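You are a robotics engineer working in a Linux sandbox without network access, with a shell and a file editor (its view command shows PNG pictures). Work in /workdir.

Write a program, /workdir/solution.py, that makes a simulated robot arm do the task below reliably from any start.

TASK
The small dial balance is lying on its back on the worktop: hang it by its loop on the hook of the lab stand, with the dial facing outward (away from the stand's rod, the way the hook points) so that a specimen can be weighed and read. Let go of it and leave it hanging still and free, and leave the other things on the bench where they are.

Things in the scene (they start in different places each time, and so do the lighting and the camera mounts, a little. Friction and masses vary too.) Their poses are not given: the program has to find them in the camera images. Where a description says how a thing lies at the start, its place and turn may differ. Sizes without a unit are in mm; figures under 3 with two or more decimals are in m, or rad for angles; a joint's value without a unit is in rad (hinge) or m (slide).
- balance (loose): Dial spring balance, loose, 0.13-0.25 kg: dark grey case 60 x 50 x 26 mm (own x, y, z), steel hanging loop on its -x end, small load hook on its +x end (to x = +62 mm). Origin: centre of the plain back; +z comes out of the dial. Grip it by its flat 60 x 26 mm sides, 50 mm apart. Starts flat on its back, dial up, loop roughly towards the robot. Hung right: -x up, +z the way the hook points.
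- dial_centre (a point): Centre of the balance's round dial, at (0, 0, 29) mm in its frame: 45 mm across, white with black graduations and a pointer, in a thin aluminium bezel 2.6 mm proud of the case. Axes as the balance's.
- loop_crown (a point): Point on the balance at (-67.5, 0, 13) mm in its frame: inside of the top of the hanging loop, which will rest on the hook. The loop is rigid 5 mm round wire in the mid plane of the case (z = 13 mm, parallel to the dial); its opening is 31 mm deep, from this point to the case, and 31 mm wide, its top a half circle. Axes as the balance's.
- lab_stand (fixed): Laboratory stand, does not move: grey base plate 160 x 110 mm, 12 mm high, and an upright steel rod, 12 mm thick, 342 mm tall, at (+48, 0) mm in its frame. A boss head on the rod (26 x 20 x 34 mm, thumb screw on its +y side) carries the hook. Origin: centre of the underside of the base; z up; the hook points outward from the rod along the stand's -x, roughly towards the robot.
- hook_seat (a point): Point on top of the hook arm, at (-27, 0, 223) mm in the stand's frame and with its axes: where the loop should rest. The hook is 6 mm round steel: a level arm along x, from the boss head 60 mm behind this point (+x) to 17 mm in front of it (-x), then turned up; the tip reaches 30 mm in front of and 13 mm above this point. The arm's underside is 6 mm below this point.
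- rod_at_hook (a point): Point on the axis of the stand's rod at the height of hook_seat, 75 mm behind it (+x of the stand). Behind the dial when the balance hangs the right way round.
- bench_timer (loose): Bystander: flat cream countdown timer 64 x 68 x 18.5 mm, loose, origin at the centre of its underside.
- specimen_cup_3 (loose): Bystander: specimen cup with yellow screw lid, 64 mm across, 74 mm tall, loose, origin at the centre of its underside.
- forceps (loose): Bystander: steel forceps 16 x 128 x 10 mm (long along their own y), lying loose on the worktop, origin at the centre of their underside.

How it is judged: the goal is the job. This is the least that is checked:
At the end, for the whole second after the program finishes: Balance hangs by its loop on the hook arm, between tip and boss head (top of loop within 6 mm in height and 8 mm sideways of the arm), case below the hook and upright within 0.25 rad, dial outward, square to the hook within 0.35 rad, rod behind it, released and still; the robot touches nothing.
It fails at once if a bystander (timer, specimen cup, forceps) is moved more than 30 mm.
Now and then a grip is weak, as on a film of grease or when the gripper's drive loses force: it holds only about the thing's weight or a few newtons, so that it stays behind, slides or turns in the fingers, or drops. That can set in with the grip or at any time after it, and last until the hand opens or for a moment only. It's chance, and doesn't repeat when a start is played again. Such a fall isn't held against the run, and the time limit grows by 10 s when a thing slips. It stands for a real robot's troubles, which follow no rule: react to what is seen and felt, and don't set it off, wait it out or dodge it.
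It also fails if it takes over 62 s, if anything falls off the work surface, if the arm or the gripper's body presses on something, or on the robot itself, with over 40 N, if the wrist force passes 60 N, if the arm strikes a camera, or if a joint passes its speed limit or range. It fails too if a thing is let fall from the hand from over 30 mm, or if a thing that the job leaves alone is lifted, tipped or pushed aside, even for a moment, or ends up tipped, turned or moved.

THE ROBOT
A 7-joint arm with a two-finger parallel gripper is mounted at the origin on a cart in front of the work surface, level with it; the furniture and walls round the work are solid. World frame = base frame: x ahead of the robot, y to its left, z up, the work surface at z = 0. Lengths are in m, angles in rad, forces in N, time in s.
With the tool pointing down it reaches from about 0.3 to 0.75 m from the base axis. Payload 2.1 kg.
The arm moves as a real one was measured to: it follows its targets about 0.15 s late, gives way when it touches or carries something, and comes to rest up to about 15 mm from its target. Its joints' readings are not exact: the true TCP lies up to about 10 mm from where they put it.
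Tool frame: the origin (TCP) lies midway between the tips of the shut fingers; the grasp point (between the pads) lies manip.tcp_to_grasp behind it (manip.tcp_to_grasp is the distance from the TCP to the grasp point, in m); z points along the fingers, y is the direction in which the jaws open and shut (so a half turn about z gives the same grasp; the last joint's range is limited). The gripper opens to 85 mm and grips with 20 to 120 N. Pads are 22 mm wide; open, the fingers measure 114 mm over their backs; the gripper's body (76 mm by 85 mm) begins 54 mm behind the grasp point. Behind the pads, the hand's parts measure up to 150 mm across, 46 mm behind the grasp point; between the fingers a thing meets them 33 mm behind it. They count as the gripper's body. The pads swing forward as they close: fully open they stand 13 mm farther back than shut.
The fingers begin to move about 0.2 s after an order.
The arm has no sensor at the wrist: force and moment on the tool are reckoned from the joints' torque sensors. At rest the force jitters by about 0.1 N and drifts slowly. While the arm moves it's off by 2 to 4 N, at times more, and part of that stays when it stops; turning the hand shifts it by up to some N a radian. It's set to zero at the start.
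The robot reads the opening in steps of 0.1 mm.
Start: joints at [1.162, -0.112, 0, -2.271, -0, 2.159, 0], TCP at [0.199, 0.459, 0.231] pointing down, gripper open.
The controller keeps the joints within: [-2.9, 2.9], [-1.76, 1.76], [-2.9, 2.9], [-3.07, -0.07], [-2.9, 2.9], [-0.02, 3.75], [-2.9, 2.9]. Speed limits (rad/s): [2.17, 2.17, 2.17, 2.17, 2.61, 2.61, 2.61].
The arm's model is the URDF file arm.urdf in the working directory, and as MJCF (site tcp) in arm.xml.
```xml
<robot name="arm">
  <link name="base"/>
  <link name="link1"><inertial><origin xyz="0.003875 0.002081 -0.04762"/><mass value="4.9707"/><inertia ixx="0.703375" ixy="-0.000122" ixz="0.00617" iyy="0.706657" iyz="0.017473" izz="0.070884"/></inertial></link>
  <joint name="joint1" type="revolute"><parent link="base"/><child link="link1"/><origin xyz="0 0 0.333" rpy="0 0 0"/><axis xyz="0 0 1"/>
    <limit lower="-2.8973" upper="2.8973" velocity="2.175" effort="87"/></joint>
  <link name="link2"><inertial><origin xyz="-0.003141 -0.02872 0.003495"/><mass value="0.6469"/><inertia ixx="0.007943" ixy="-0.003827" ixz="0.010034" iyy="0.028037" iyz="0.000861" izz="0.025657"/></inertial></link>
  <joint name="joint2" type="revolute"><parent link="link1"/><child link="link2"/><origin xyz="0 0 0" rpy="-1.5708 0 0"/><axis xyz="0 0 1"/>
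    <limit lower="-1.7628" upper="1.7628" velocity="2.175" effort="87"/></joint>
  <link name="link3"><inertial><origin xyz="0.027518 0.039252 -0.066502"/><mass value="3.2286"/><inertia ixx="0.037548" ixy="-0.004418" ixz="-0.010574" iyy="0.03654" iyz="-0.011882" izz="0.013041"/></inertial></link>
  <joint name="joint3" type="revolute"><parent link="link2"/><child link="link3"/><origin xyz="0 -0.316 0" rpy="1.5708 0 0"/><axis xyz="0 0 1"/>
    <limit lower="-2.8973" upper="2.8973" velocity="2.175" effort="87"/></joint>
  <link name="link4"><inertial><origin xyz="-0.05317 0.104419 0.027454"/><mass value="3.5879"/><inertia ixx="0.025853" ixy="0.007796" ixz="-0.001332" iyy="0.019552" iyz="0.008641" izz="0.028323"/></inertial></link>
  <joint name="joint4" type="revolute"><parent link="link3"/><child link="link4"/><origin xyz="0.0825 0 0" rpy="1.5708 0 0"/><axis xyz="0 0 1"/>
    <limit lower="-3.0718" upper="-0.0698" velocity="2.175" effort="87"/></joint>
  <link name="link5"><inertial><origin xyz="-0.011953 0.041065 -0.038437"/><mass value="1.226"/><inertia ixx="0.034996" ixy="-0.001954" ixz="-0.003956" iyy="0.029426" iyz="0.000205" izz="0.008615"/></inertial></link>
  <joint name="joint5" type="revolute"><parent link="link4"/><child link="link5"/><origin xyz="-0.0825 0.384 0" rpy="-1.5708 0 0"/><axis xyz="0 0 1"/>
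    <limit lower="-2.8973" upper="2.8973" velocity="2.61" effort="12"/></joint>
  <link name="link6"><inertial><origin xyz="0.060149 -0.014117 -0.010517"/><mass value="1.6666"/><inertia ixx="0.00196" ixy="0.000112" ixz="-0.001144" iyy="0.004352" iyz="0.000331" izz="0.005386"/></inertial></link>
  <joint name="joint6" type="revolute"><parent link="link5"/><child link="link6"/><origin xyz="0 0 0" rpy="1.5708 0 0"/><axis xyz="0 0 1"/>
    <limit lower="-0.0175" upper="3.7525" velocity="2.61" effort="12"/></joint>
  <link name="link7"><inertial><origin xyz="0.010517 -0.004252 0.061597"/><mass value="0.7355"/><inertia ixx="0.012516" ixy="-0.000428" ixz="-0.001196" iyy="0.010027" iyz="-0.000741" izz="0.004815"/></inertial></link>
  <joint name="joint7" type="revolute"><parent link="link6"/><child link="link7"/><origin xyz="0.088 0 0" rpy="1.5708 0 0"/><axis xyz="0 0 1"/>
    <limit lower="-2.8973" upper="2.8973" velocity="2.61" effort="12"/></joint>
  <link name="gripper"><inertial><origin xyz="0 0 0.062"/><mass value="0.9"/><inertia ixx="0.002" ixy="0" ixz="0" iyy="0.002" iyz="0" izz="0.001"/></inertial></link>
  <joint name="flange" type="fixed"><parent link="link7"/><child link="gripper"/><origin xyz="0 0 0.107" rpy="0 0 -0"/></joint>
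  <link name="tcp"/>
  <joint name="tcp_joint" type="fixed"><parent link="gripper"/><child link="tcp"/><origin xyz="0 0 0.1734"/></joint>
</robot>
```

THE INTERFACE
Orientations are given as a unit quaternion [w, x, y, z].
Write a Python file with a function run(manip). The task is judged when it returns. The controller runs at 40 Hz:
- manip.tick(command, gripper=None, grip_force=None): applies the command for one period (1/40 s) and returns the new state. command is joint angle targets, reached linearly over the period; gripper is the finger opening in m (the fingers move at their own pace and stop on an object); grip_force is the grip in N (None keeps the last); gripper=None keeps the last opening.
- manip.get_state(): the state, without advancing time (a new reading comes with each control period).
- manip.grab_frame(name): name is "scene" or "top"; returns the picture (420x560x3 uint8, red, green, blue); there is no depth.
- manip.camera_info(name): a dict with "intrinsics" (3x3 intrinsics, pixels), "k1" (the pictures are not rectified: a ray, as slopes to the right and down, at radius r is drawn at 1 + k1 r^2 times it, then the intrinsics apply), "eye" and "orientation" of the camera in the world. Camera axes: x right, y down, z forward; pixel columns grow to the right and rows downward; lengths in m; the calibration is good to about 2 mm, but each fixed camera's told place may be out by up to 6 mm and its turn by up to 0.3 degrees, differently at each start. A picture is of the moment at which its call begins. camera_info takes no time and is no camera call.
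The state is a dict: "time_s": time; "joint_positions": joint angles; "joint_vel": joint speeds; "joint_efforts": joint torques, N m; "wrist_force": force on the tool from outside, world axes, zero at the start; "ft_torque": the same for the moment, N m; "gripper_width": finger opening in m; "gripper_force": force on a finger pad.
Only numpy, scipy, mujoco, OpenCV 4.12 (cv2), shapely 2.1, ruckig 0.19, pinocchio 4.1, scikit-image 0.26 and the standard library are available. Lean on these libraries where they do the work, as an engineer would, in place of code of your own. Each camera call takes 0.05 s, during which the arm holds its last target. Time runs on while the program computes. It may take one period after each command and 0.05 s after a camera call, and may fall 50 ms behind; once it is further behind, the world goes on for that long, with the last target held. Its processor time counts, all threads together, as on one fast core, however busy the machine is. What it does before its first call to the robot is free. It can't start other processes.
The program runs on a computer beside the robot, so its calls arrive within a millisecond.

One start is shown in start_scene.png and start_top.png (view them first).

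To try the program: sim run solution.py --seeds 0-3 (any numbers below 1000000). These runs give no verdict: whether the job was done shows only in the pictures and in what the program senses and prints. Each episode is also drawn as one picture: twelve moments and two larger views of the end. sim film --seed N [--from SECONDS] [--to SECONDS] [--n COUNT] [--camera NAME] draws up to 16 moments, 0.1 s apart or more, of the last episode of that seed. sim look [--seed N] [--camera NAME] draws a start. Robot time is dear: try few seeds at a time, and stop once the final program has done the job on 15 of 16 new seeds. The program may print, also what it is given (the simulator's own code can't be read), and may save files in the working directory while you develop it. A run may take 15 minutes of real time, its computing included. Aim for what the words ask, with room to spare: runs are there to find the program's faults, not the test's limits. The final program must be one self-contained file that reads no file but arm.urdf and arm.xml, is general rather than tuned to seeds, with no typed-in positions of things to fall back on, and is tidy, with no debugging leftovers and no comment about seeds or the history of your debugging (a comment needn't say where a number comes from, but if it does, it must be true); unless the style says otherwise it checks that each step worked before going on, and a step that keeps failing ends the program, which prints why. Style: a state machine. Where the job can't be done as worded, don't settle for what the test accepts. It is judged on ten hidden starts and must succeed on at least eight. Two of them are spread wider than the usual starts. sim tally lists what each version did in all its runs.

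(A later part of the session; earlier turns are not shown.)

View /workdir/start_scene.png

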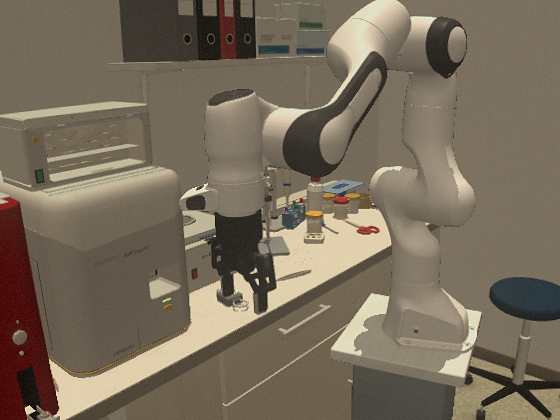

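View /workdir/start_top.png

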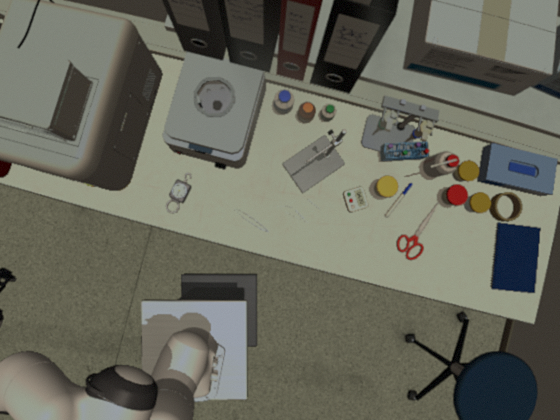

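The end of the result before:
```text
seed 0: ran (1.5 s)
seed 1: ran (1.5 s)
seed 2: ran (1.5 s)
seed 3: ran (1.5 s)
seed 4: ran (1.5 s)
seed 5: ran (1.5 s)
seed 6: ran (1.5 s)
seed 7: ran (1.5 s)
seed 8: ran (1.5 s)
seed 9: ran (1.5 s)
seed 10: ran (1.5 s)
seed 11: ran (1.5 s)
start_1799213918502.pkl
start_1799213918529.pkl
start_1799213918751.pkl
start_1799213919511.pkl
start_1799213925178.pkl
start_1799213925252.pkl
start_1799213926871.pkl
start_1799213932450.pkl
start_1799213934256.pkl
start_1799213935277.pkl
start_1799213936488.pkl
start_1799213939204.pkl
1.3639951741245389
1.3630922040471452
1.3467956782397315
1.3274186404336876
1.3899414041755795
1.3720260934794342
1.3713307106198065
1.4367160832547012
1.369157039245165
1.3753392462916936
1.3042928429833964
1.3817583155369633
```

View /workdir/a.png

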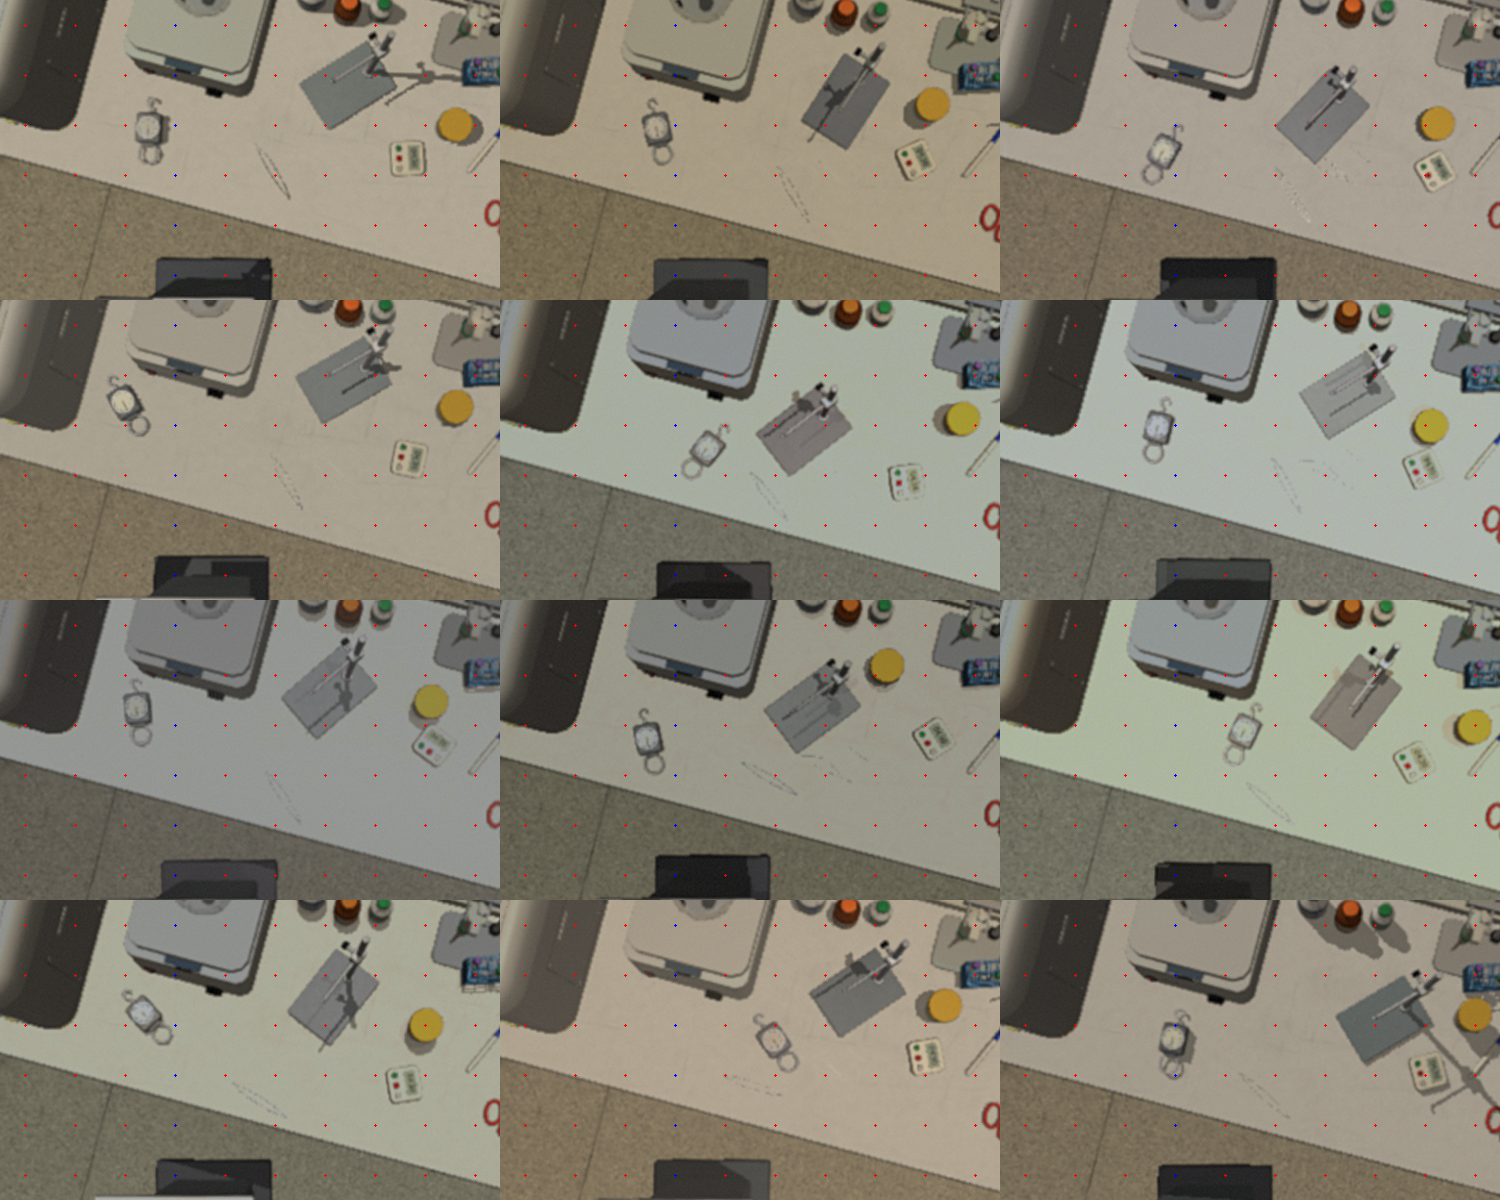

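```bash
cd /workdir; cat > kin.py <<'E'
import numpy as np, mujoco
from scipy.optimize import least_squares
from scipy.spatial.transform import Rotation as Ro
np.set_printoptions(precision=2,suppress=True,linewidth=160)
m=mujoco.MjModel.from_xml_path('arm.xml'); d=mujoco.MjData(m)
lo,hi=m.jnt_range.T
def fk(q):
    d.qpos[:]=q; mujoco.mj_kinematics(m,d); return d.site_xpos[0].copy(), d.site_xmat[0].reshape(3,3).copy()
def ik(p,R,q0,q3):
    def f(q):
        a,B=fk(q); return np.r_[a-p,.3*Ro.from_matrix(B@R.T).as_rotvec(),.1*(q[2]-q3)]
    r=least_squares(f,q0,bounds=(lo,hi)); return r.x,np.linalg.norm(r.fun)
print(fk([0,0,0,-2,0,2,0]))
for (x,y,yaw) in [(.48,-.25,-.9),(.56,-.36,-.55),(.5,-.42,-1),(.44,-.22,-.4),(.56,-.3,-1.1)]:
  for th in (.3,):
    Rs=Ro.from_euler('z',yaw).as_matrix()
    z=Rs@[np.cos(th),0,-np.sin(th)]; yv=Rs@[0,1,0]
    R=np.c_[np.cross(yv,z),yv,z]
    p=np.array([x,y,.15])+Rs@[-.027,0,0]+.015*z
    print(x,y,yaw,th)
    for sg in (1,-1):
      for q3 in (-.9,-.6,-.3,0,.3,.6,.9):
        q,e=ik(p,R,[np.arctan2(y,x)-q3,.2,q3,-2.5,sg*2.4,2.3,-sg*.4],q3)
        fk(q)
        if e<1e-4: print('  ',sg,q,'elbow',d.xpos[4],'wrist',d.xpos[6])
E
python3 kin.py
```

```text
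(array([0.55, 0.  , 0.28]), array([[ 1., -0.,  0.],
       [-0., -1.,  0.],
       [-0., -0., -1.]]))
0.48 -0.25 -0.9 0.3
   -1 [ 0.71  0.11 -0.9  -2.72 -2.33  2.18 -0.2 ] elbow [0.11 0.01 0.64] wrist [ 0.31 -0.06  0.31]
   -1 [ 0.4   0.08 -0.6  -2.73 -2.33  2.16 -0.23] elbow [ 0.1  -0.01  0.64] wrist [ 0.31 -0.06  0.31]
   -1 [ 0.1   0.07 -0.3  -2.73 -2.34  2.14 -0.24] elbow [ 0.1  -0.01  0.64] wrist [ 0.3  -0.06  0.31]
   -1 [-0.21  0.06  0.   -2.73 -2.34  2.13 -0.26] elbow [ 0.1  -0.02  0.64] wrist [ 0.3  -0.06  0.31]
   -1 [-0.51  0.07  0.3  -2.73 -2.34  2.11 -0.27] elbow [ 0.1  -0.03  0.64] wrist [ 0.3  -0.06  0.31]
   -1 [-0.81  0.08  0.6  -2.74 -2.35  2.1  -0.29] elbow [ 0.1  -0.03  0.64] wrist [ 0.3  -0.07  0.31]
   -1 [-1.12  0.1   0.9  -2.74 -2.36  2.07 -0.31] elbow [ 0.09 -0.05  0.64] wrist [ 0.3  -0.07  0.31]
0.56 -0.36 -0.55 0.3
0.5 -0.42 -1 0.3
   -1 [ 0.36  0.44 -0.9  -2.38 -2.58  2.45  0.05] elbow [0.19 0.   0.6 ] wrist [ 0.37 -0.2   0.31]
   -1 [ 0.05  0.32 -0.6  -2.4  -2.57  2.37 -0.1 ] elbow [ 0.17 -0.04  0.61] wrist [ 0.36 -0.21  0.31]
   -1 [-0.26  0.28 -0.3  -2.41 -2.57  2.32 -0.18] elbow [ 0.15 -0.06  0.62] wrist [ 0.35 -0.21  0.31]
   -1 [-0.56  0.26 -0.   -2.42 -2.58  2.28 -0.25] elbow [ 0.14 -0.09  0.62] wrist [ 0.34 -0.22  0.31]
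   -1 [-0.87  0.27  0.3  -2.43 -2.59  2.24 -0.32] elbow [ 0.12 -0.11  0.62] wrist [ 0.34 -0.22  0.31]
   -1 [-1.18  0.31  0.6  -2.44 -2.6   2.19 -0.39] elbow [ 0.11 -0.13  0.61] wrist [ 0.33 -0.22  0.31]
   -1 [-1.49  0.41  0.9  -2.45 -2.63  2.12 -0.51] elbow [ 0.08 -0.17  0.6 ] wrist [ 0.32 -0.23  0.3 ]
0.44 -0.22 -0.4 0.3
0.56 -0.3 -1.1 0.3
   -1 [ 0.67  0.49 -0.9  -2.34 -1.96  2.43 -0.28] elbow [0.19 0.07 0.59] wrist [ 0.42 -0.08  0.31]
   -1 [ 0.38  0.37 -0.6  -2.35 -2.    2.3  -0.35] elbow [0.18 0.02 0.6 ] wrist [ 0.42 -0.09  0.31]
   -1 [ 0.09  0.32 -0.3  -2.36 -2.04  2.21 -0.39] elbow [ 0.18 -0.01  0.61] wrist [ 0.41 -0.09  0.31]
   -1 [-0.21  0.3  -0.   -2.37 -2.07  2.14 -0.43] elbow [ 0.17 -0.04  0.61] wrist [ 0.41 -0.09  0.3 ]
   -1 [-0.51  0.31  0.3  -2.38 -2.1   2.07 -0.47] elbow [ 0.16 -0.06  0.61] wrist [ 0.41 -0.09  0.3 ]
   -1 [-0.8   0.36  0.6  -2.39 -2.14  1.98 -0.51] elbow [ 0.15 -0.09  0.6 ] wrist [ 0.4  -0.09  0.3 ]
   -1 [-1.1   0.47  0.9  -2.4  -2.2   1.86 -0.58] elbow [ 0.14 -0.14  0.59] wrist [ 0.4  -0.09  0.3 ]
```

```bash
cd /workdir; sed -i '/^print(fk/,$d' kin.py; cat > k2.py <<'E'
from kin import *
rng=np.random.default_rng(0)
def ikm(p,R,q0):
    def f(q):
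        a,B=fk(q); mg=np.minimum(q-lo,hi-q)
        return np.r_[a-p,.3*Ro.from_matrix(B@R.T).as_rotvec(),.002*np.exp(-mg/.25),.0002*q[2]]
    r=least_squares(f,q0,bounds=(lo,hi),max_nfev=100); return r.x,np.linalg.norm(r.fun[:6])
for (x,y,yaw) in [(.56,-.36,-.55),(.44,-.22,-.4),(.5,-.42,-.5),(.48,-.25,-.25),(.48,-.25,-.65)]:
  for th in (.15,.35,.55):
    Rs=Ro.from_euler('z',yaw).as_matrix()
    z=Rs@[np.cos(th),0,-np.sin(th)]; yv=Rs@[0,1,0]
    R=np.c_[np.cross(yv,z),yv,z]
    p=np.array([x,y,.15])+Rs@[-.027,0,0]+.015*z
    print(x,y,yaw,th); seen=[]
    for k in range(25):
        q,e=ikm(p,R,rng.uniform([-2,-.3,-1.5,-2.8,-2.8,1.5,-2.8],[1,1.3,1.5,-2,2.8,3.6,2.8]))
        fk(q)
        if e<3e-4 and not any(np.abs(q-s).max()<.5 for s in seen): seen.append(q);print('  ',q,'elbow',d.xpos[4],'wrist',d.xpos[6],np.minimum(q-lo,hi-q).min().round(2))
E
python3 k2.py
```

```text
0.56 -0.36 -0.55 0.15
   [-2.1   1.4   1.24 -2.41  2.9   2.29 -1.23] elbow [-0.09 -0.31  0.36] wrist [ 0.27 -0.28  0.22] 0.0
0.56 -0.36 -0.55 0.35
0.56 -0.36 -0.55 0.55
   [-2.05  1.18  1.35 -2.35 -2.64  2.45 -1.55] elbow [-0.07 -0.3   0.44] wrist [ 0.3  -0.3   0.29] 0.26
   [ 0.83  0.98 -1.32 -2.34  2.64  2.48  1.33] elbow [0.24 0.15 0.49] wrist [ 0.4  -0.16  0.31] 0.26
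0.44 -0.22 -0.4 0.15
   [ 1.55  1.43 -1.04 -2.93 -2.67  2.16  1.38] elbow [0.08 0.32 0.34] wrist [ 0.21 -0.03  0.21] 0.14
   [-2.48  1.26  1.16 -2.89  2.64  2.32 -1.16] elbow [-0.2  -0.25  0.4 ] wrist [ 0.15 -0.18  0.22] 0.18
   [-1.59 -1.42  2.09 -2.93 -2.67  2.15  1.37] elbow [0.08 0.32 0.34] wrist [ 0.21 -0.03  0.21] 0.14
   [ 0.65 -1.3  -2.   -2.89  2.64  2.34 -1.2 ] elbow [-0.21 -0.25  0.39] wrist [ 0.15 -0.18  0.22] 0.18
0.44 -0.22 -0.4 0.35
0.44 -0.22 -0.4 0.55
   [-1.65 -0.86  1.52 -2.89  2.75  2.38  1.15] elbow [0.1  0.23 0.54] wrist [ 0.26 -0.05  0.32] 0.14
   [-2.51  1.28  1.39 -2.87 -2.77  2.43 -1.71] elbow [-0.2  -0.25  0.41] wrist [ 0.17 -0.2   0.28] 0.13
   [ 0.63 -1.3  -1.76 -2.88 -2.76  2.42 -1.72] elbow [-0.2  -0.25  0.4 ] wrist [ 0.17 -0.2   0.28] 0.13
0.5 -0.42 -0.5 0.15
   [ 0.84  1.69 -1.21 -2.51 -2.9   1.95  1.51] elbow [0.26 0.18 0.27] wrist [ 0.29 -0.2   0.2 ] 0.0
   [-1.99  0.72  1.08 -2.43  2.69  2.29 -0.43] elbow [-0.03 -0.25  0.54] wrist [ 0.24 -0.32  0.27] 0.21
   [ 1.06 -0.86 -1.99 -2.41  2.68  2.36 -0.57] elbow [-0.06 -0.27  0.51] wrist [ 0.23 -0.33  0.26] 0.21
0.5 -0.42 -0.5 0.35
   [-2.39  1.71  1.3  -2.35 -2.9   2.6  -1.99] elbow [-0.17 -0.27  0.27] wrist [ 0.21 -0.35  0.21] 0.0
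   [-0.31  0.26 -0.46 -2.42  2.75  2.35  0.3 ] elbow [ 0.13 -0.08  0.62] wrist [ 0.3  -0.28  0.32] 0.15
   [ 0.76 -1.71 -1.84 -2.35 -2.9   2.6  -1.99] elbow [-0.17 -0.27  0.27] wrist [ 0.21 -0.35  0.21] 0.0
0.5 -0.42 -0.5 0.55
   [ 0.42  0.49 -1.13 -2.36  2.53  2.49  0.82] elbow [0.19 0.01 0.6 ] wrist [ 0.34 -0.26  0.34] 0.37
   [-2.27  1.31  1.33 -2.32 -2.59  2.64 -1.85] elbow [-0.14 -0.29  0.4 ] wrist [ 0.23 -0.37  0.27] 0.31
   [ 0.87 -1.32 -1.81 -2.32 -2.59  2.64 -1.86] elbow [-0.14 -0.29  0.39] wrist [ 0.23 -0.37  0.27] 0.31
0.48 -0.25 -0.25 0.15
   [-2.11  0.57  1.24 -2.77  2.55  2.18 -0.36] elbow [-0.03 -0.21  0.58] wrist [ 0.2  -0.21  0.27] 0.3
   [ 1.28  1.56 -1.07 -2.84 -2.78  1.81  1.45] elbow [0.16 0.28 0.3 ] wrist [ 0.22 -0.09  0.2 ] 0.12
   [-1.87 -1.56  2.07 -2.84 -2.78  1.81  1.45] elbow [0.16 0.28 0.3 ] wrist [ 0.22 -0.09  0.2 ] 0.12
   [-1.19  0.14  0.48 -2.82  2.67  1.93  0.03] elbow [ 0.08 -0.09  0.64] wrist [ 0.21 -0.18  0.28] 0.23
0.48 -0.25 -0.25 0.35
   [-0.62 -0.   -0.   -2.76  2.68  2.27  0.17] elbow [ 0.07 -0.05  0.65] wrist [ 0.24 -0.17  0.32] 0.21
   [ 0.59 -1.75 -2.   -2.66 -2.9   2.64 -2.2 ] elbow [-0.21 -0.23  0.24] wrist [ 0.18 -0.25  0.19] 0.0
0.48 -0.25 -0.25 0.55
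   [-1.47 -0.07  0.93 -2.67  2.61  2.58  0.36] elbow [ 0.07 -0.02  0.65] wrist [ 0.28 -0.17  0.36] 0.29
   [-2.4   1.37  1.33 -2.65 -2.64  2.62 -1.98] elbow [-0.18 -0.27  0.38] wrist [ 0.2  -0.26  0.26] 0.26
   [ 0.74 -1.37 -1.81 -2.66 -2.64  2.62 -1.99] elbow [-0.18 -0.27  0.38] wrist [ 0.2  -0.26  0.26] 0.26
   [-2.43  0.12  1.86 -2.64  2.68  2.66  0.14] elbow [ 0.04 -0.07  0.65] wrist [ 0.28 -0.19  0.36] 0.22
0.48 -0.25 -0.65 0.15
   [ 1.08  0.48 -1.23 -2.8  -2.67  2.09  0.33] elbow [0.15 0.11 0.6 ] wrist [ 0.28 -0.06  0.27] 0.23
   [ 1.32  1.03 -1.26 -2.74 -2.63  2.36  0.83] elbow [0.15 0.26 0.47] wrist [ 0.3  -0.03  0.25] 0.27
   [-1.82 -1.03  1.89 -2.74 -2.63  2.35  0.83] elbow [0.15 0.26 0.47] wrist [ 0.3  -0.03  0.25] 0.27
   [-2.28  1.53  1.08 -2.83  2.78  1.93 -1.43] elbow [-0.15 -0.29  0.31] wrist [ 0.2  -0.15  0.2 ] 0.12
   [ 0.86 -1.53 -2.06 -2.83  2.78  1.93 -1.43] elbow [-0.15 -0.29  0.31] wrist [ 0.2  -0.15  0.2 ] 0.12
0.48 -0.25 -0.65 0.35
   [-0.42 -0.01  0.04 -2.77 -2.8   2.28 -0.13] elbow [ 0.07 -0.03  0.65] wrist [ 0.28 -0.11  0.32] 0.1
   [ 1.26  0.1  -1.61 -2.76 -2.8   2.31 -0.03] elbow [0.09 0.   0.65] wrist [ 0.28 -0.1   0.32] 0.09
0.48 -0.25 -0.65 0.55
   [ 1.9   0.06 -2.32 -2.65 -2.78  2.64 -0.16] elbow [ 0.07 -0.01  0.65] wrist [ 0.31 -0.14  0.36] 0.12
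   [ 0.86 -0.21 -1.35 -2.68 -2.68  2.55 -0.47] elbow [ 0.03 -0.09  0.65] wrist [ 0.29 -0.15  0.36] 0.21
   [ 1.44  1.37 -1.35 -2.69  2.68  2.54  1.9 ] elbow [0.12 0.3  0.38] wrist [ 0.32 -0.02  0.26] 0.22
   [-1.71 -1.37  1.79 -2.69  2.68  2.54  1.9 ] elbow [0.12 0.3  0.38] wrist [ 0.32 -0.02  0.26] 0.22
```

```bash
cd /workdir; cat > z.py <<'E'
import numpy as np,cv2,pickle,glob
L=[]
for f,(u,v) in zip(np.array(sorted(glob.glob('data/start*')))[[0,1,5,3]],[(315,155),(312,155),(312,160),(312,155)]):
    c,im=pickle.load(open(f,'rb'))['top']
    a=im[0][v-42:v+42,u-42:u+42,::-1]
    L.append(cv2.resize(cv2.convertScaleAbs(a,alpha=1.4),None,fx=10,fy=10,interpolation=cv2.INTER_NEAREST))
cv2.imwrite('a.png',np.vstack([np.hstack(L[:2]),np.hstack(L[2:])]))
L=[]
for f,(u,v) in zip(np.array(sorted(glob.glob('data/start*')))[[0,1,5,2]],[(186,190),(187,182),(186,194),(194,200)]):
    c,im=pickle.load(open(f,'rb'))['top']
    a=im[0][v-28:v+28,u-18:u+18,::-1]
    L.append(cv2.resize(cv2.convertScaleAbs(a,alpha=1.3),None,fx=12,fy=12,interpolation=cv2.INTER_CUBIC))
cv2.imwrite('b.png',np.hstack(L))
E
python3 z.py
```

View /workdir/a.png

View /workdir/b.png

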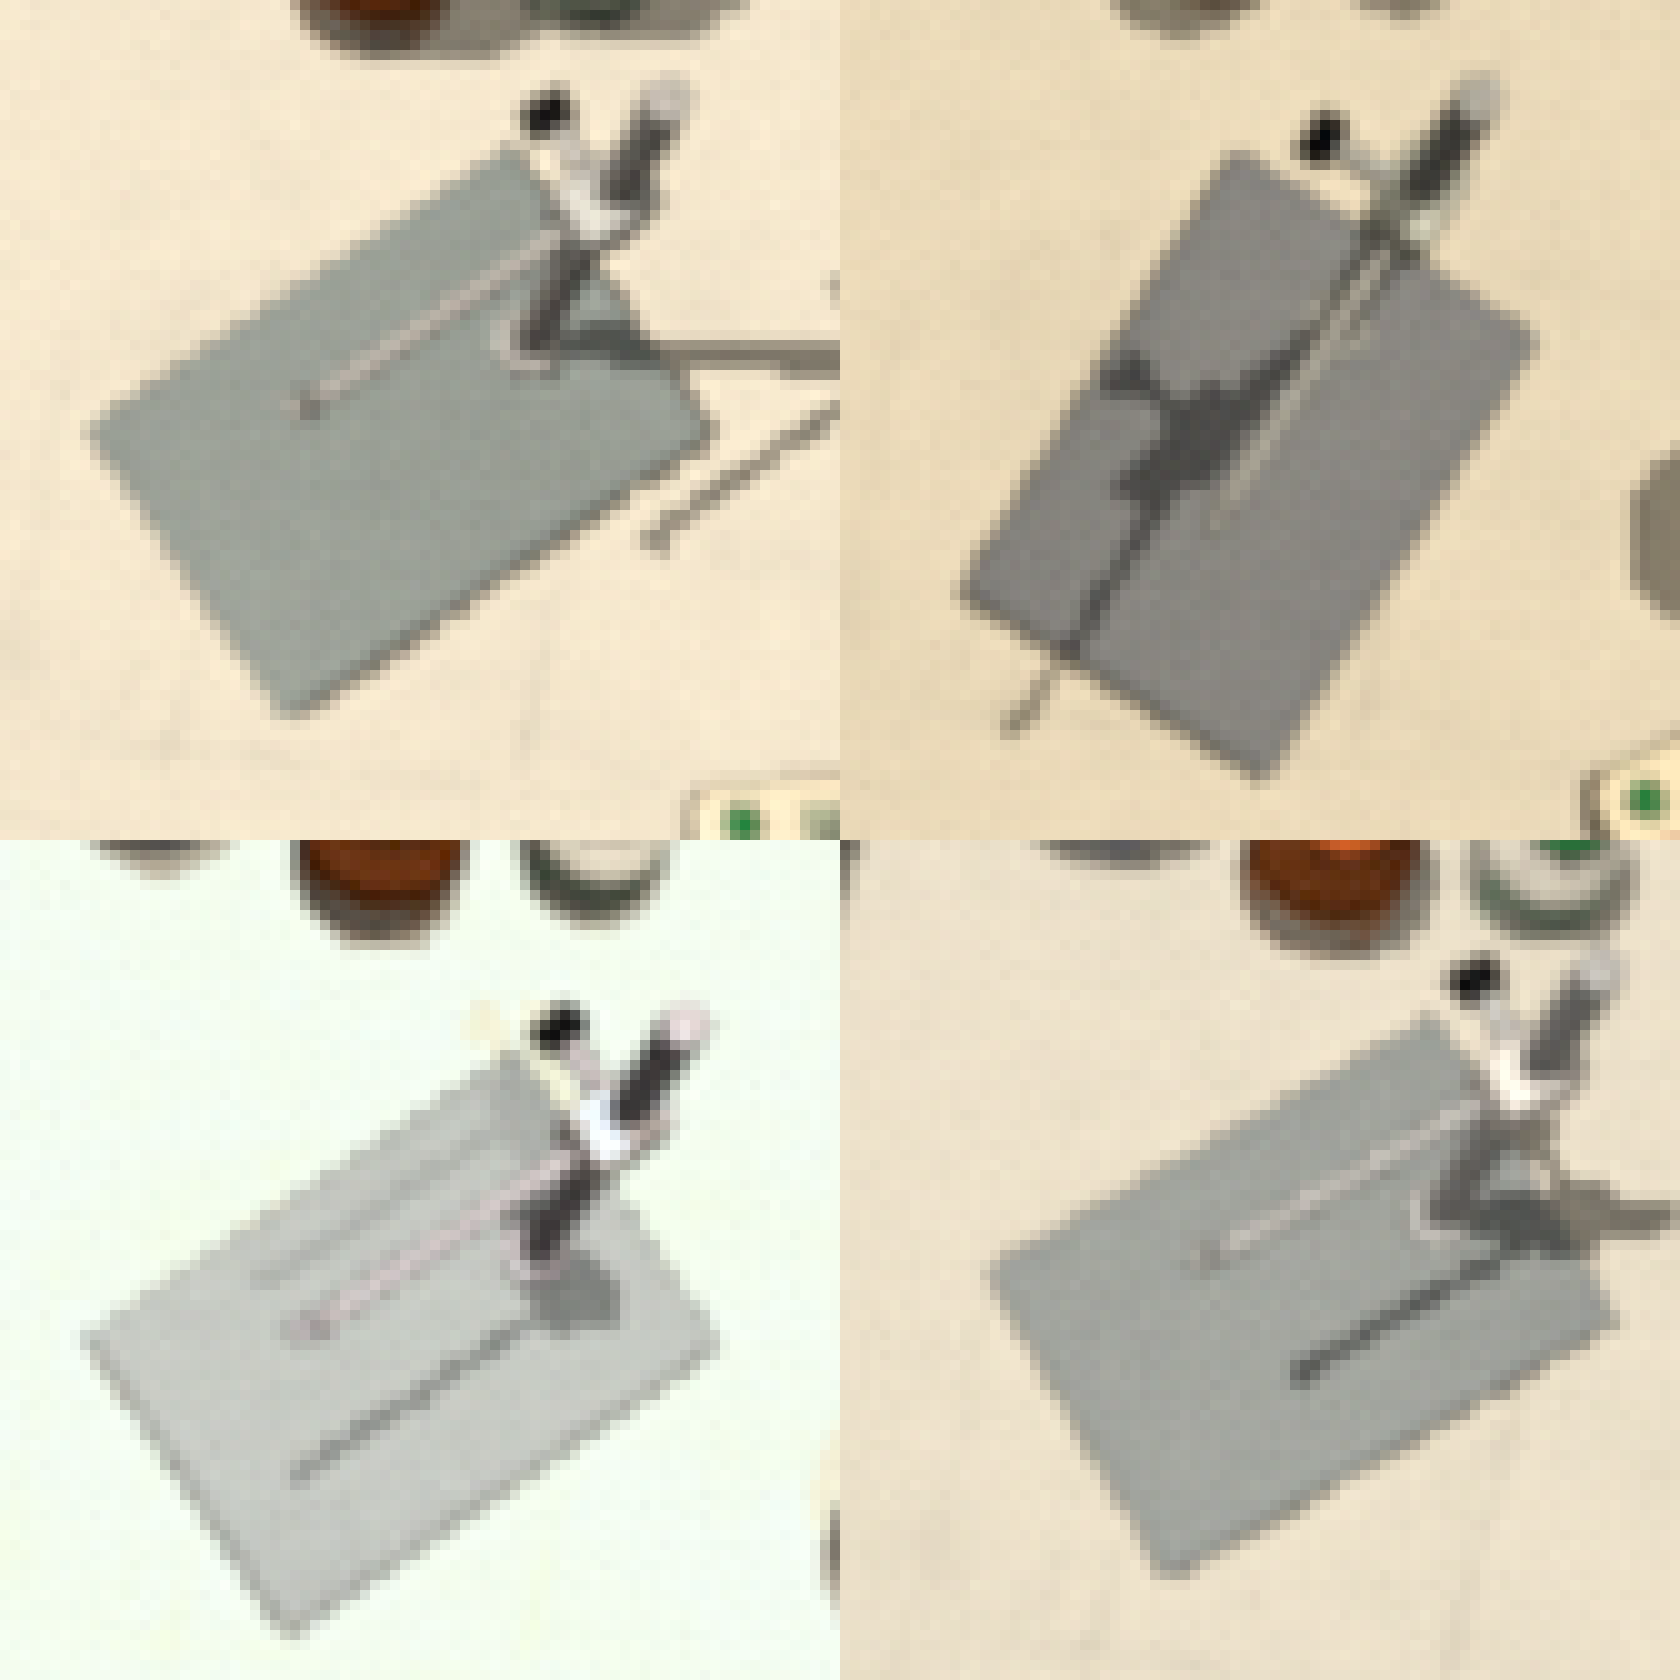

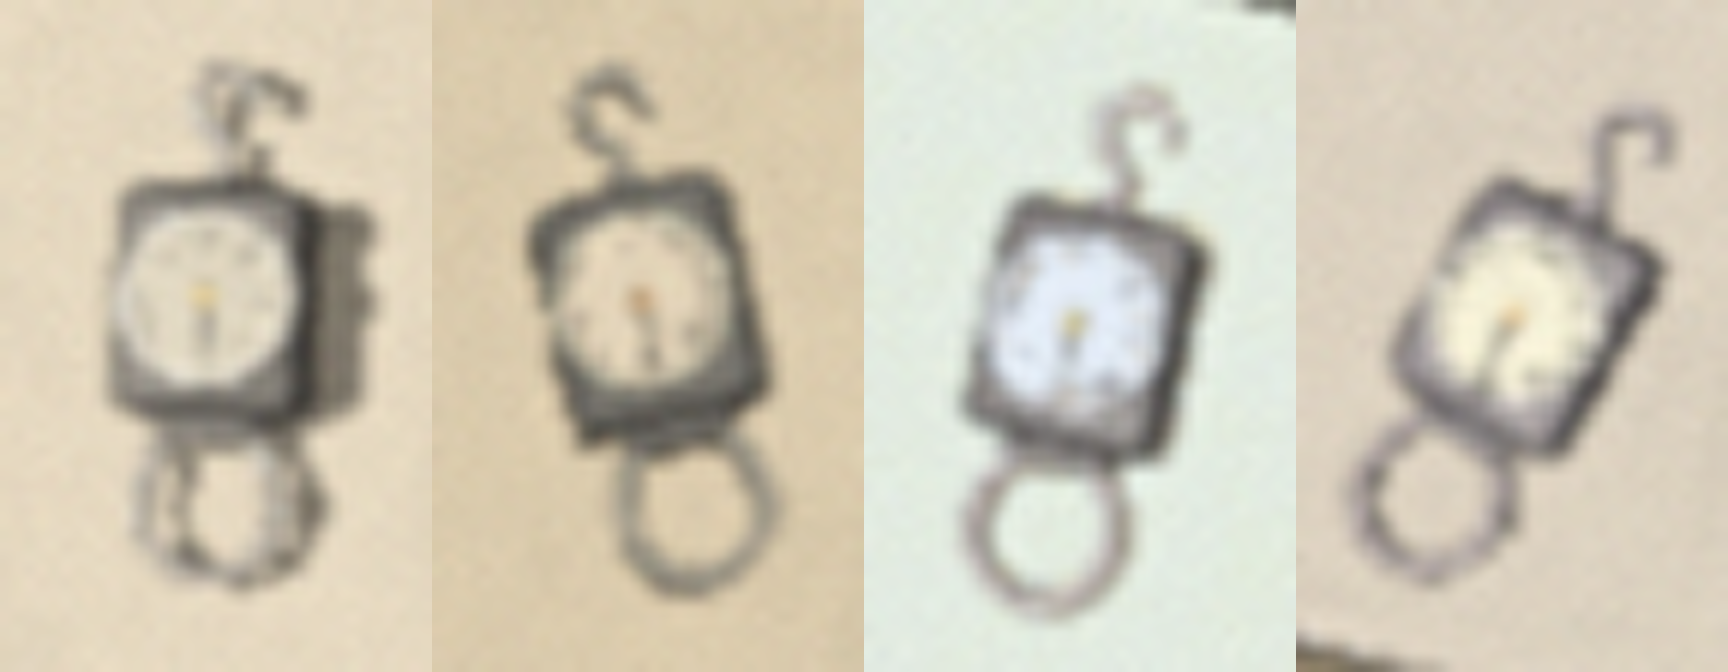

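```bash
cd /workdir; cat > p_vision.py <<'E'
# ---------------------------------------------------------------- geometry

def pose(xyz=(0, 0, 0), rotvec=(0, 0, 0)):
    """Homogeneous transform from a position and a rotation vector."""
    T = np.eye(4)
    T[:3, :3] = cv2.Rodrigues(np.array(rotvec, float))[0]
    T[:3, 3] = xyz
    return T


def apply(T, points):
    return np.asarray(points, float) @ T[:3, :3].T + T[:3, 3]


def box(x0, x1, y0, y1, z0, z1):
    return np.array(list(product((x0, x1), (y0, y1), (z0, z1))))


def disc(x, y, z, radius, n=20):
    a = np.linspace(0, 2 * np.pi, n, endpoint=False)
    return np.c_[x + radius * np.cos(a), y + radius * np.sin(a), np.full(n, z)]


def wire(points, radius):
    """A bent round wire as a list of convex pieces."""
    ball = np.array([p for p in product((-1, 0, 1), repeat=3) if any(p)], float)
    ball *= radius / np.linalg.norm(ball, axis=1, keepdims=True)
    return [np.r_[a + ball, b + ball] for a, b in zip(points[:-1], points[1:])]


def arc(x, radius, start, stop, n):
    a = np.linspace(start, stop, n)
    return np.c_[x + radius * np.cos(a), radius * np.sin(a), np.full(n, MID_Z)]


LOOP = wire(arc(LOOP_CENTRE[0], LOOP_RADIUS, 0.7, 2 * np.pi - 0.7, 11), 0.0025)
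LOAD_HOOK = wire(np.r_[[[0.03, 0, MID_Z]], arc(0.052, 0.0085, np.pi, -1.6, 6)], 0.0015)
COLLAR = box(-0.0365, -0.030, -0.014, 0.014, 0.007, 0.019)
CASE = box(-0.030, 0.030, -0.025, 0.025, 0, 0.026)
DIAL = disc(0, 0, 0.029, 0.0235)


def balance_parts(T, eye):
    """The balance's visible parts as (shade, convex pieces in the world), far ones first."""
    eye = apply(np.linalg.inv(T), eye)
    hook, loop = [(0.6, LOAD_HOOK)], [(0.4, [COLLAR]), (0.7, LOOP)]
    faces = []
    for axis, sign in product(range(3), (-1, 1)):
        level = sign * (sign * CASE[:, axis]).max()
        if sign * (eye[axis] - level) > 0:
            faces.append((0.3 + 0.2 * max(0, sign * T[2, axis]), [CASE[CASE[:, axis] == level]]))
    if eye[2] > 0.029:
        faces.append((1.05, [DIAL]))
    parts = hook + faces + loop if eye[0] < -0.03 else (
        loop + faces + hook if eye[0] > 0.03 else hook + loop + faces)
    return [(shade, [apply(T, p) for p in pieces]) for shade, pieces in parts]


# ------------------------------------------------------------------ vision

class Camera:
    """A fixed camera's lens model and pose."""

    def __init__(self, info):
        self.K = np.array(info["intrinsics"], float)
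        self.k1 = info["k1"]
        self.eye = np.array(info["eye"], float)
        self.R = Rotation.from_quat(np.roll(info["orientation"], -1)).as_matrix()

    def project(self, points):
        p = (points - self.eye) @ self.R
        s = p[..., :2] / p[..., 2:]
        s = s * (1 + self.k1 * (s * s).sum(-1, keepdims=True))
        return s * np.diag(self.K)[:2] + self.K[:2, 2]

    def sample(self, image, points):
        """The image's values at a 2-D array of world points."""
        uv = self.project(points).astype(np.float32)
        return cv2.remap(image, uv, None, cv2.INTER_LINEAR, borderMode=cv2.BORDER_REPLICATE)

    def window(self, points, pad):
        uv = self.project(points)
        low = np.clip(np.floor(uv.min(0)) - pad, 0, IMAGE_SIZE - 2).astype(int)
        high = np.clip(np.ceil(uv.max(0)) + pad, low + 2, IMAGE_SIZE).astype(int)
        return low, high

    def coverage(self, parts, window, fine=4):
        """Per pixel of the window, the share of the background and of each part."""
        low, high = window
        size = tuple(int(n) for n in high - low)
        labels = np.zeros((size[1] * fine, size[0] * fine), np.uint8)
        for label, (_, pieces) in enumerate(parts, 1):
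            for piece in pieces:
                uv = (self.project(piece) - low + 0.5) * fine - 0.5
                hull = cv2.convexHull(np.round(uv * 16).astype(np.int32))
                cv2.fillConvexPoly(labels, hull, label, shift=4)
        layers = [cv2.resize((labels == k).astype(np.float32), size, interpolation=cv2.INTER_AREA)
                  for k in range(len(parts) + 1)]
        return np.stack([cv2.GaussianBlur(a, (0, 0), 0.6) for a in layers], -1)


def grey(image):
    return cv2.cvtColor(image.astype(np.float32), cv2.COLOR_RGB2GRAY)


def crop(image, window):
    low, high = window
    return image[low[1]:high[1], low[0]:high[0]]


def plane_grid(xs, ys, z):
    x, y = np.meshgrid(xs, ys, indexing="ij")
    return np.stack([x, y, np.full_like(x, z)], -1)


def search_grid(step, z):
    """A level grid in front of the robot and a mask of the cells it can work at."""
    grid = plane_grid(np.arange(0.1, 0.86, step), np.arange(-0.75, 0.5, step), z)
    reach = np.linalg.norm(grid[..., :2], axis=-1)
    return grid, (reach > 0.3) & (reach < 0.8)


def plate_outline(n=24):
    """Points along the edges of the stand's plate, and their outward normals."""
    t = np.linspace(-0.9, 0.9, n)[:, None]
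    points, normals = [], []
    for normal in np.array([[1, 0, 0], [-1, 0, 0], [0, 1, 0], [0, -1, 0]]):
        points.append((normal + t * np.abs(normal[[1, 0, 2]])) * PLATE * [0.5, 0.5, 0] + [0, 0, PLATE[2]])
        normals.append(np.tile(normal, (n, 1)))
    return np.concatenate(points), np.concatenate(normals).astype(float)


def fit_plate(camera, image, guess):
    """Refine the stand's (x, y, yaw) on its plate's edges; also gives the share of them seen."""
    points, normals = plate_outline()
    offsets = np.linspace(-0.009, 0.009, 37)
    found = np.array(guess, float)
    for _ in range(3):
        T = pose((*found[:2], 0), (0, 0, found[2]))
        edge, out = apply(T, points), normals @ T[:3, :3].T
        edge[((camera.eye - edge) * out).sum(1) > 0, 2] = 0    # the near sides show down to the worktop
        profile = camera.sample(image, edge[:, None] + offsets[:, None] * out[:, None])
        slope = gaussian_filter1d(profile, 3, axis=1, order=1, mode="nearest")
        seen = edge + offsets[slope.argmax(1), None] * out
        valid = profile[:, -4:].mean(1) > 1.04 * profile[:, :4].mean(1)

        def misfit(p):
            local = apply(np.linalg.inv(pose((*p[:2], 0), (0, 0, p[2]))), seen)
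            return ((local - points) * normals).sum(1) * valid
        fit = least_squares(misfit, found, loss="cauchy", f_scale=0.001, x_scale=(1, 1, 10))
        found = fit.x
    return found, np.mean(valid & (np.abs(fit.fun) < 0.002))


def find_stand(camera, image):
    """The stand's pose from the top view, or None."""
    step, half = 0.004, 25
    grid, reachable = search_grid(step, PLATE[2])
    flat = np.log(camera.sample(image, grid) + 5)
    gx, gy = np.gradient(flat)
    scale = 1 / (np.hypot(gx, gy) + 0.03)
    gx, gy = gx * scale, gy * scale
    points, normals = plate_outline(40)
    candidates = []
    for yaw in np.arange(0, np.pi, 0.06):
        T = pose(rotvec=(0, 0, yaw))
        cells = np.round(apply(T, points)[:, :2] / step).astype(int) + half
        kernel = np.zeros((2 * half + 1, 2 * half + 1, 2), np.float32)
        np.add.at(kernel, tuple(cells.T), apply(T, normals)[:, :2])
        score = (cv2.filter2D(gx, -1, kernel[..., 0]) + cv2.filter2D(gy, -1, kernel[..., 1])) * reachable
        cell = np.unravel_index(score.argmax(), score.shape)
        candidates.append((score[cell], *grid[cell][:2], yaw))
    fits = [fit_plate(camera, image, c[1:]) for c in sorted(candidates, reverse=True)[:5]]
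    (x, y, yaw), share = max(fits, key=lambda fit: fit[1])
    if share < 0.6:
        return None
    if x * np.cos(yaw) + y * np.sin(yaw) < 0:    # the hook points to the robot's side
        yaw += np.pi
    return pose((x, y, 0), (0, 0, yaw))


def refine(cost, steps, rounds=3):
    """Compass search from zero; returns the parameters and their cost."""
    best = np.zeros(len(steps))
    lowest = cost(best)
    for moves in [np.diag(steps) / 2 ** k for k in range(rounds)]:
        for _ in range(8):
            before = lowest
            for move in np.r_[moves, -moves]:
                value = cost(best + move)
                if value < lowest:
                    best, lowest = best + move, value
            if lowest == before:
                break
    return best, lowest


def fit_lying(camera, image, guess):
    """Refine the place and turn of the balance on a plain ground; also gives the share explained."""
    window = camera.window(apply(guess, box(-0.075, 0.065, -0.03, 0.03, 0, 0.026)), 3)
    near = camera.coverage(balance_parts(guess, camera.eye), window)[..., 0] < 0.9
    near = cv2.dilate(near.astype(np.uint8), np.ones((5, 5))) > 0
    seen = crop(image, window)[near]
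    centre = apply(guess, CASE_CENTRE)

    def moved(p):
        return pose(centre + (*p[:2], 0), (0, 0, p[2])) @ pose(-centre) @ guess

    def cost(p):
        shares = camera.coverage(balance_parts(moved(p), camera.eye), window)[near]
        shades = np.linalg.lstsq(shares, seen, rcond=1e-3)[0]
        return np.var(seen - shares @ shades) / (np.var(seen) + 1e-9)
    p, unexplained = refine(cost, (0.002, 0.002, 0.05))
    return moved(p), 1 - unexplained


def match_lying(camera, image, attitude):
    """Best template match for the balance resting in one attitude: (pose, correlation)."""
    step, half = 0.003, 26
    grid, reachable = search_grid(step, 0.02)
    flat = camera.sample(image, grid)
    spot = np.array([0.5, 0, 0.02])    # templates are drawn as seen from straight above
    above = Camera({"intrinsics": np.diag([10 / step, 10 / step, 1]) + half * np.eye(3, k=2) + half * np.diag([0, 1], 1),
                    "k1": 0, "eye": spot + (0, 0, 10), "orientation": (0, 1, 1, 0)})
    window = (np.zeros(2, int), np.full(2, 2 * half + 1))
    best = (None, -1)
    for yaw in np.arange(0, 2 * np.pi, np.pi / 16):
        parts = balance_parts(pose((*spot[:2], 0), (0, 0, yaw)) @ attitude, above.eye)
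        shares = above.coverage(parts, window)
        template = (shares @ np.array([1] + [shade for shade, _ in parts])).astype(np.float32)
        mask = cv2.dilate((shares[..., 0] < 0.7).astype(np.uint8), np.ones((7, 7))).astype(np.float32)
        kernel = mask * (template - np.average(template, weights=mask))
        mean = cv2.filter2D(flat, -1, mask) / mask.sum()
        spread = cv2.filter2D(flat * flat, -1, mask) - mask.sum() * mean ** 2
        score = cv2.filter2D(flat, -1, kernel) / np.sqrt((spread + 25 * mask.sum()) * (kernel ** 2).sum())
        cell = np.unravel_index((score * reachable).argmax(), score.shape)
        if score[cell] > best[1]:
            best = (pose((*grid[cell][:2], 0), (0, 0, yaw)) @ attitude, score[cell])
    return best

E
cat > p_head.py <<'E'
from itertools import product

import cv2
import mujoco
import numpy as np
from scipy.ndimage import gaussian_filter1d
from scipy.optimize import least_squares
from scipy.spatial.transform import Rotation

cv2.setNumThreads(1)

IMAGE_SIZE = np.array([560, 420])
MID_Z = 0.013
CASE_CENTRE = np.array([0, 0, MID_Z])
LOOP_CENTRE = np.array([-0.052, 0, MID_Z])
LOOP_RADIUS = 0.018
PLATE = np.array([0.160, 0.110, 0.012])
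SEAT = np.array([-0.027, 0, 0.223])

E
cat > tv.py <<'E'
exec(open('p_head.py').read()+open('p_vision.py').read())
import pickle,glob,time
L=[]
for f in sorted(glob.glob('data/start*')):
    c,im=pickle.load(open(f,'rb'))['top']; cam=Camera(c); g=grey(im[0])
    t=time.process_time(); S=find_stand(cam,g); t1=time.process_time()
    B,s=match_lying(cam,g,np.eye(4)); t2=time.process_time(); B2,e=fit_lying(cam,g,B); t3=time.process_time()
    ys=np.arctan2(S[1,0],S[0,0])
    print(S[:2,3].round(3),ys.round(2),(ys-np.arctan2(S[1,3],S[0,3])).round(2),fit_plate(cam,g,[*S[:2,3],ys])[1].round(2),B2[:2,3].round(3),np.arctan2(B2[1,0],B2[0,0]).round(2),round(s,2),round(e,2),np.diff([t,t1,t2,t3]).round(2))
    for T,pts in((S,[[-.055,0,.233],[-.044,0,.22],[0,0,.22],[.048,0,.342],*box(-.08,.08,-.055,.055,.012,.012)]),(B2,[[0,0,.029],*box(-.03,.03,-.025,.025,.026,.026),*arc(-.052,.018,1,5.3,7)])):
        uv=cam.project(apply(T,pts)); o=(uv.min(0)/2+uv.max(0)/2).astype(int)-(37 if T is S else 25); k=4 if T is S else 6
        a=cv2.resize(im[0][o[1]:o[1]+300//k,o[0]:o[0]+300//k,::-1],None,fx=k,fy=k,interpolation=cv2.INTER_CUBIC)
        for p in (uv-o+.5)*k-.5: cv2.circle(a,tuple(np.round(p).astype(int).tolist()),1,(0,0,255),-1)
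        L.append(a)
cv2.imwrite('a.png',np.vstack([np.hstack(L[i:i+6]) for i in range(0,24,6)]))
E
OMP_NUM_THREADS=1 python3 tv.py
```

View /workdir/a.png

```text
[ 0.578 -0.345] -1.01 -0.47 0.88 [0.493 0.048] 0.02 0.64 0.64 [0.53 0.89 0.05]
[ 0.546 -0.34 ] -0.58 -0.02 0.93 [0.492 0.034] 0.21 0.87 0.89 [0.65 1.11 0.07]
[ 0.517 -0.294] -0.75 -0.23 0.89 [0.448 0.02 ] -0.49 0.76 0.81 [0.62 0.96 0.06]
[ 0.589 -0.336] -1.05 -0.53 0.85 [0.543 0.098] 0.55 0.8 0.86 [0.64 1.06 0.06]
[ 0.488 -0.257] -0.91 -0.43 0.91 [ 0.453 -0.066] -0.68 0.8 0.88 [0.48 0.72 0.06]
[ 0.559 -0.343] -1.01 -0.46 0.98 [0.494 0.031] -0.23 0.81 0.86 [0.53 1.03 0.08]
[ 0.564 -0.306] -0.85 -0.36 0.75 [0.531 0.072] 0.12 0.77 0.85 [0.57 0.89 0.06]
[ 0.533 -0.274] -0.93 -0.46 0.84 [0.472 0.051] 0.22 0.86 0.89 [0.57 0.91 0.05]
[ 0.545 -0.36 ] -0.66 -0.07 0.95 [ 0.487 -0.139] -0.42 0.81 0.86 [0.62 0.99 0.07]
[ 0.555 -0.315] -0.66 -0.15 0.86 [0.52  0.059] 0.72 0.79 0.84 [0.57 0.92 0.06]
[ 0.563 -0.364] -0.98 -0.41 0.94 [ 0.469 -0.196] 0.6 0.88 0.9 [0.54 0.88 0.06]
[ 0.511 -0.416] -1.03 -0.35 0.72 [0.471 0.   ] -0.2 0.7 0.67 [0.54 0.9  0.03]
```

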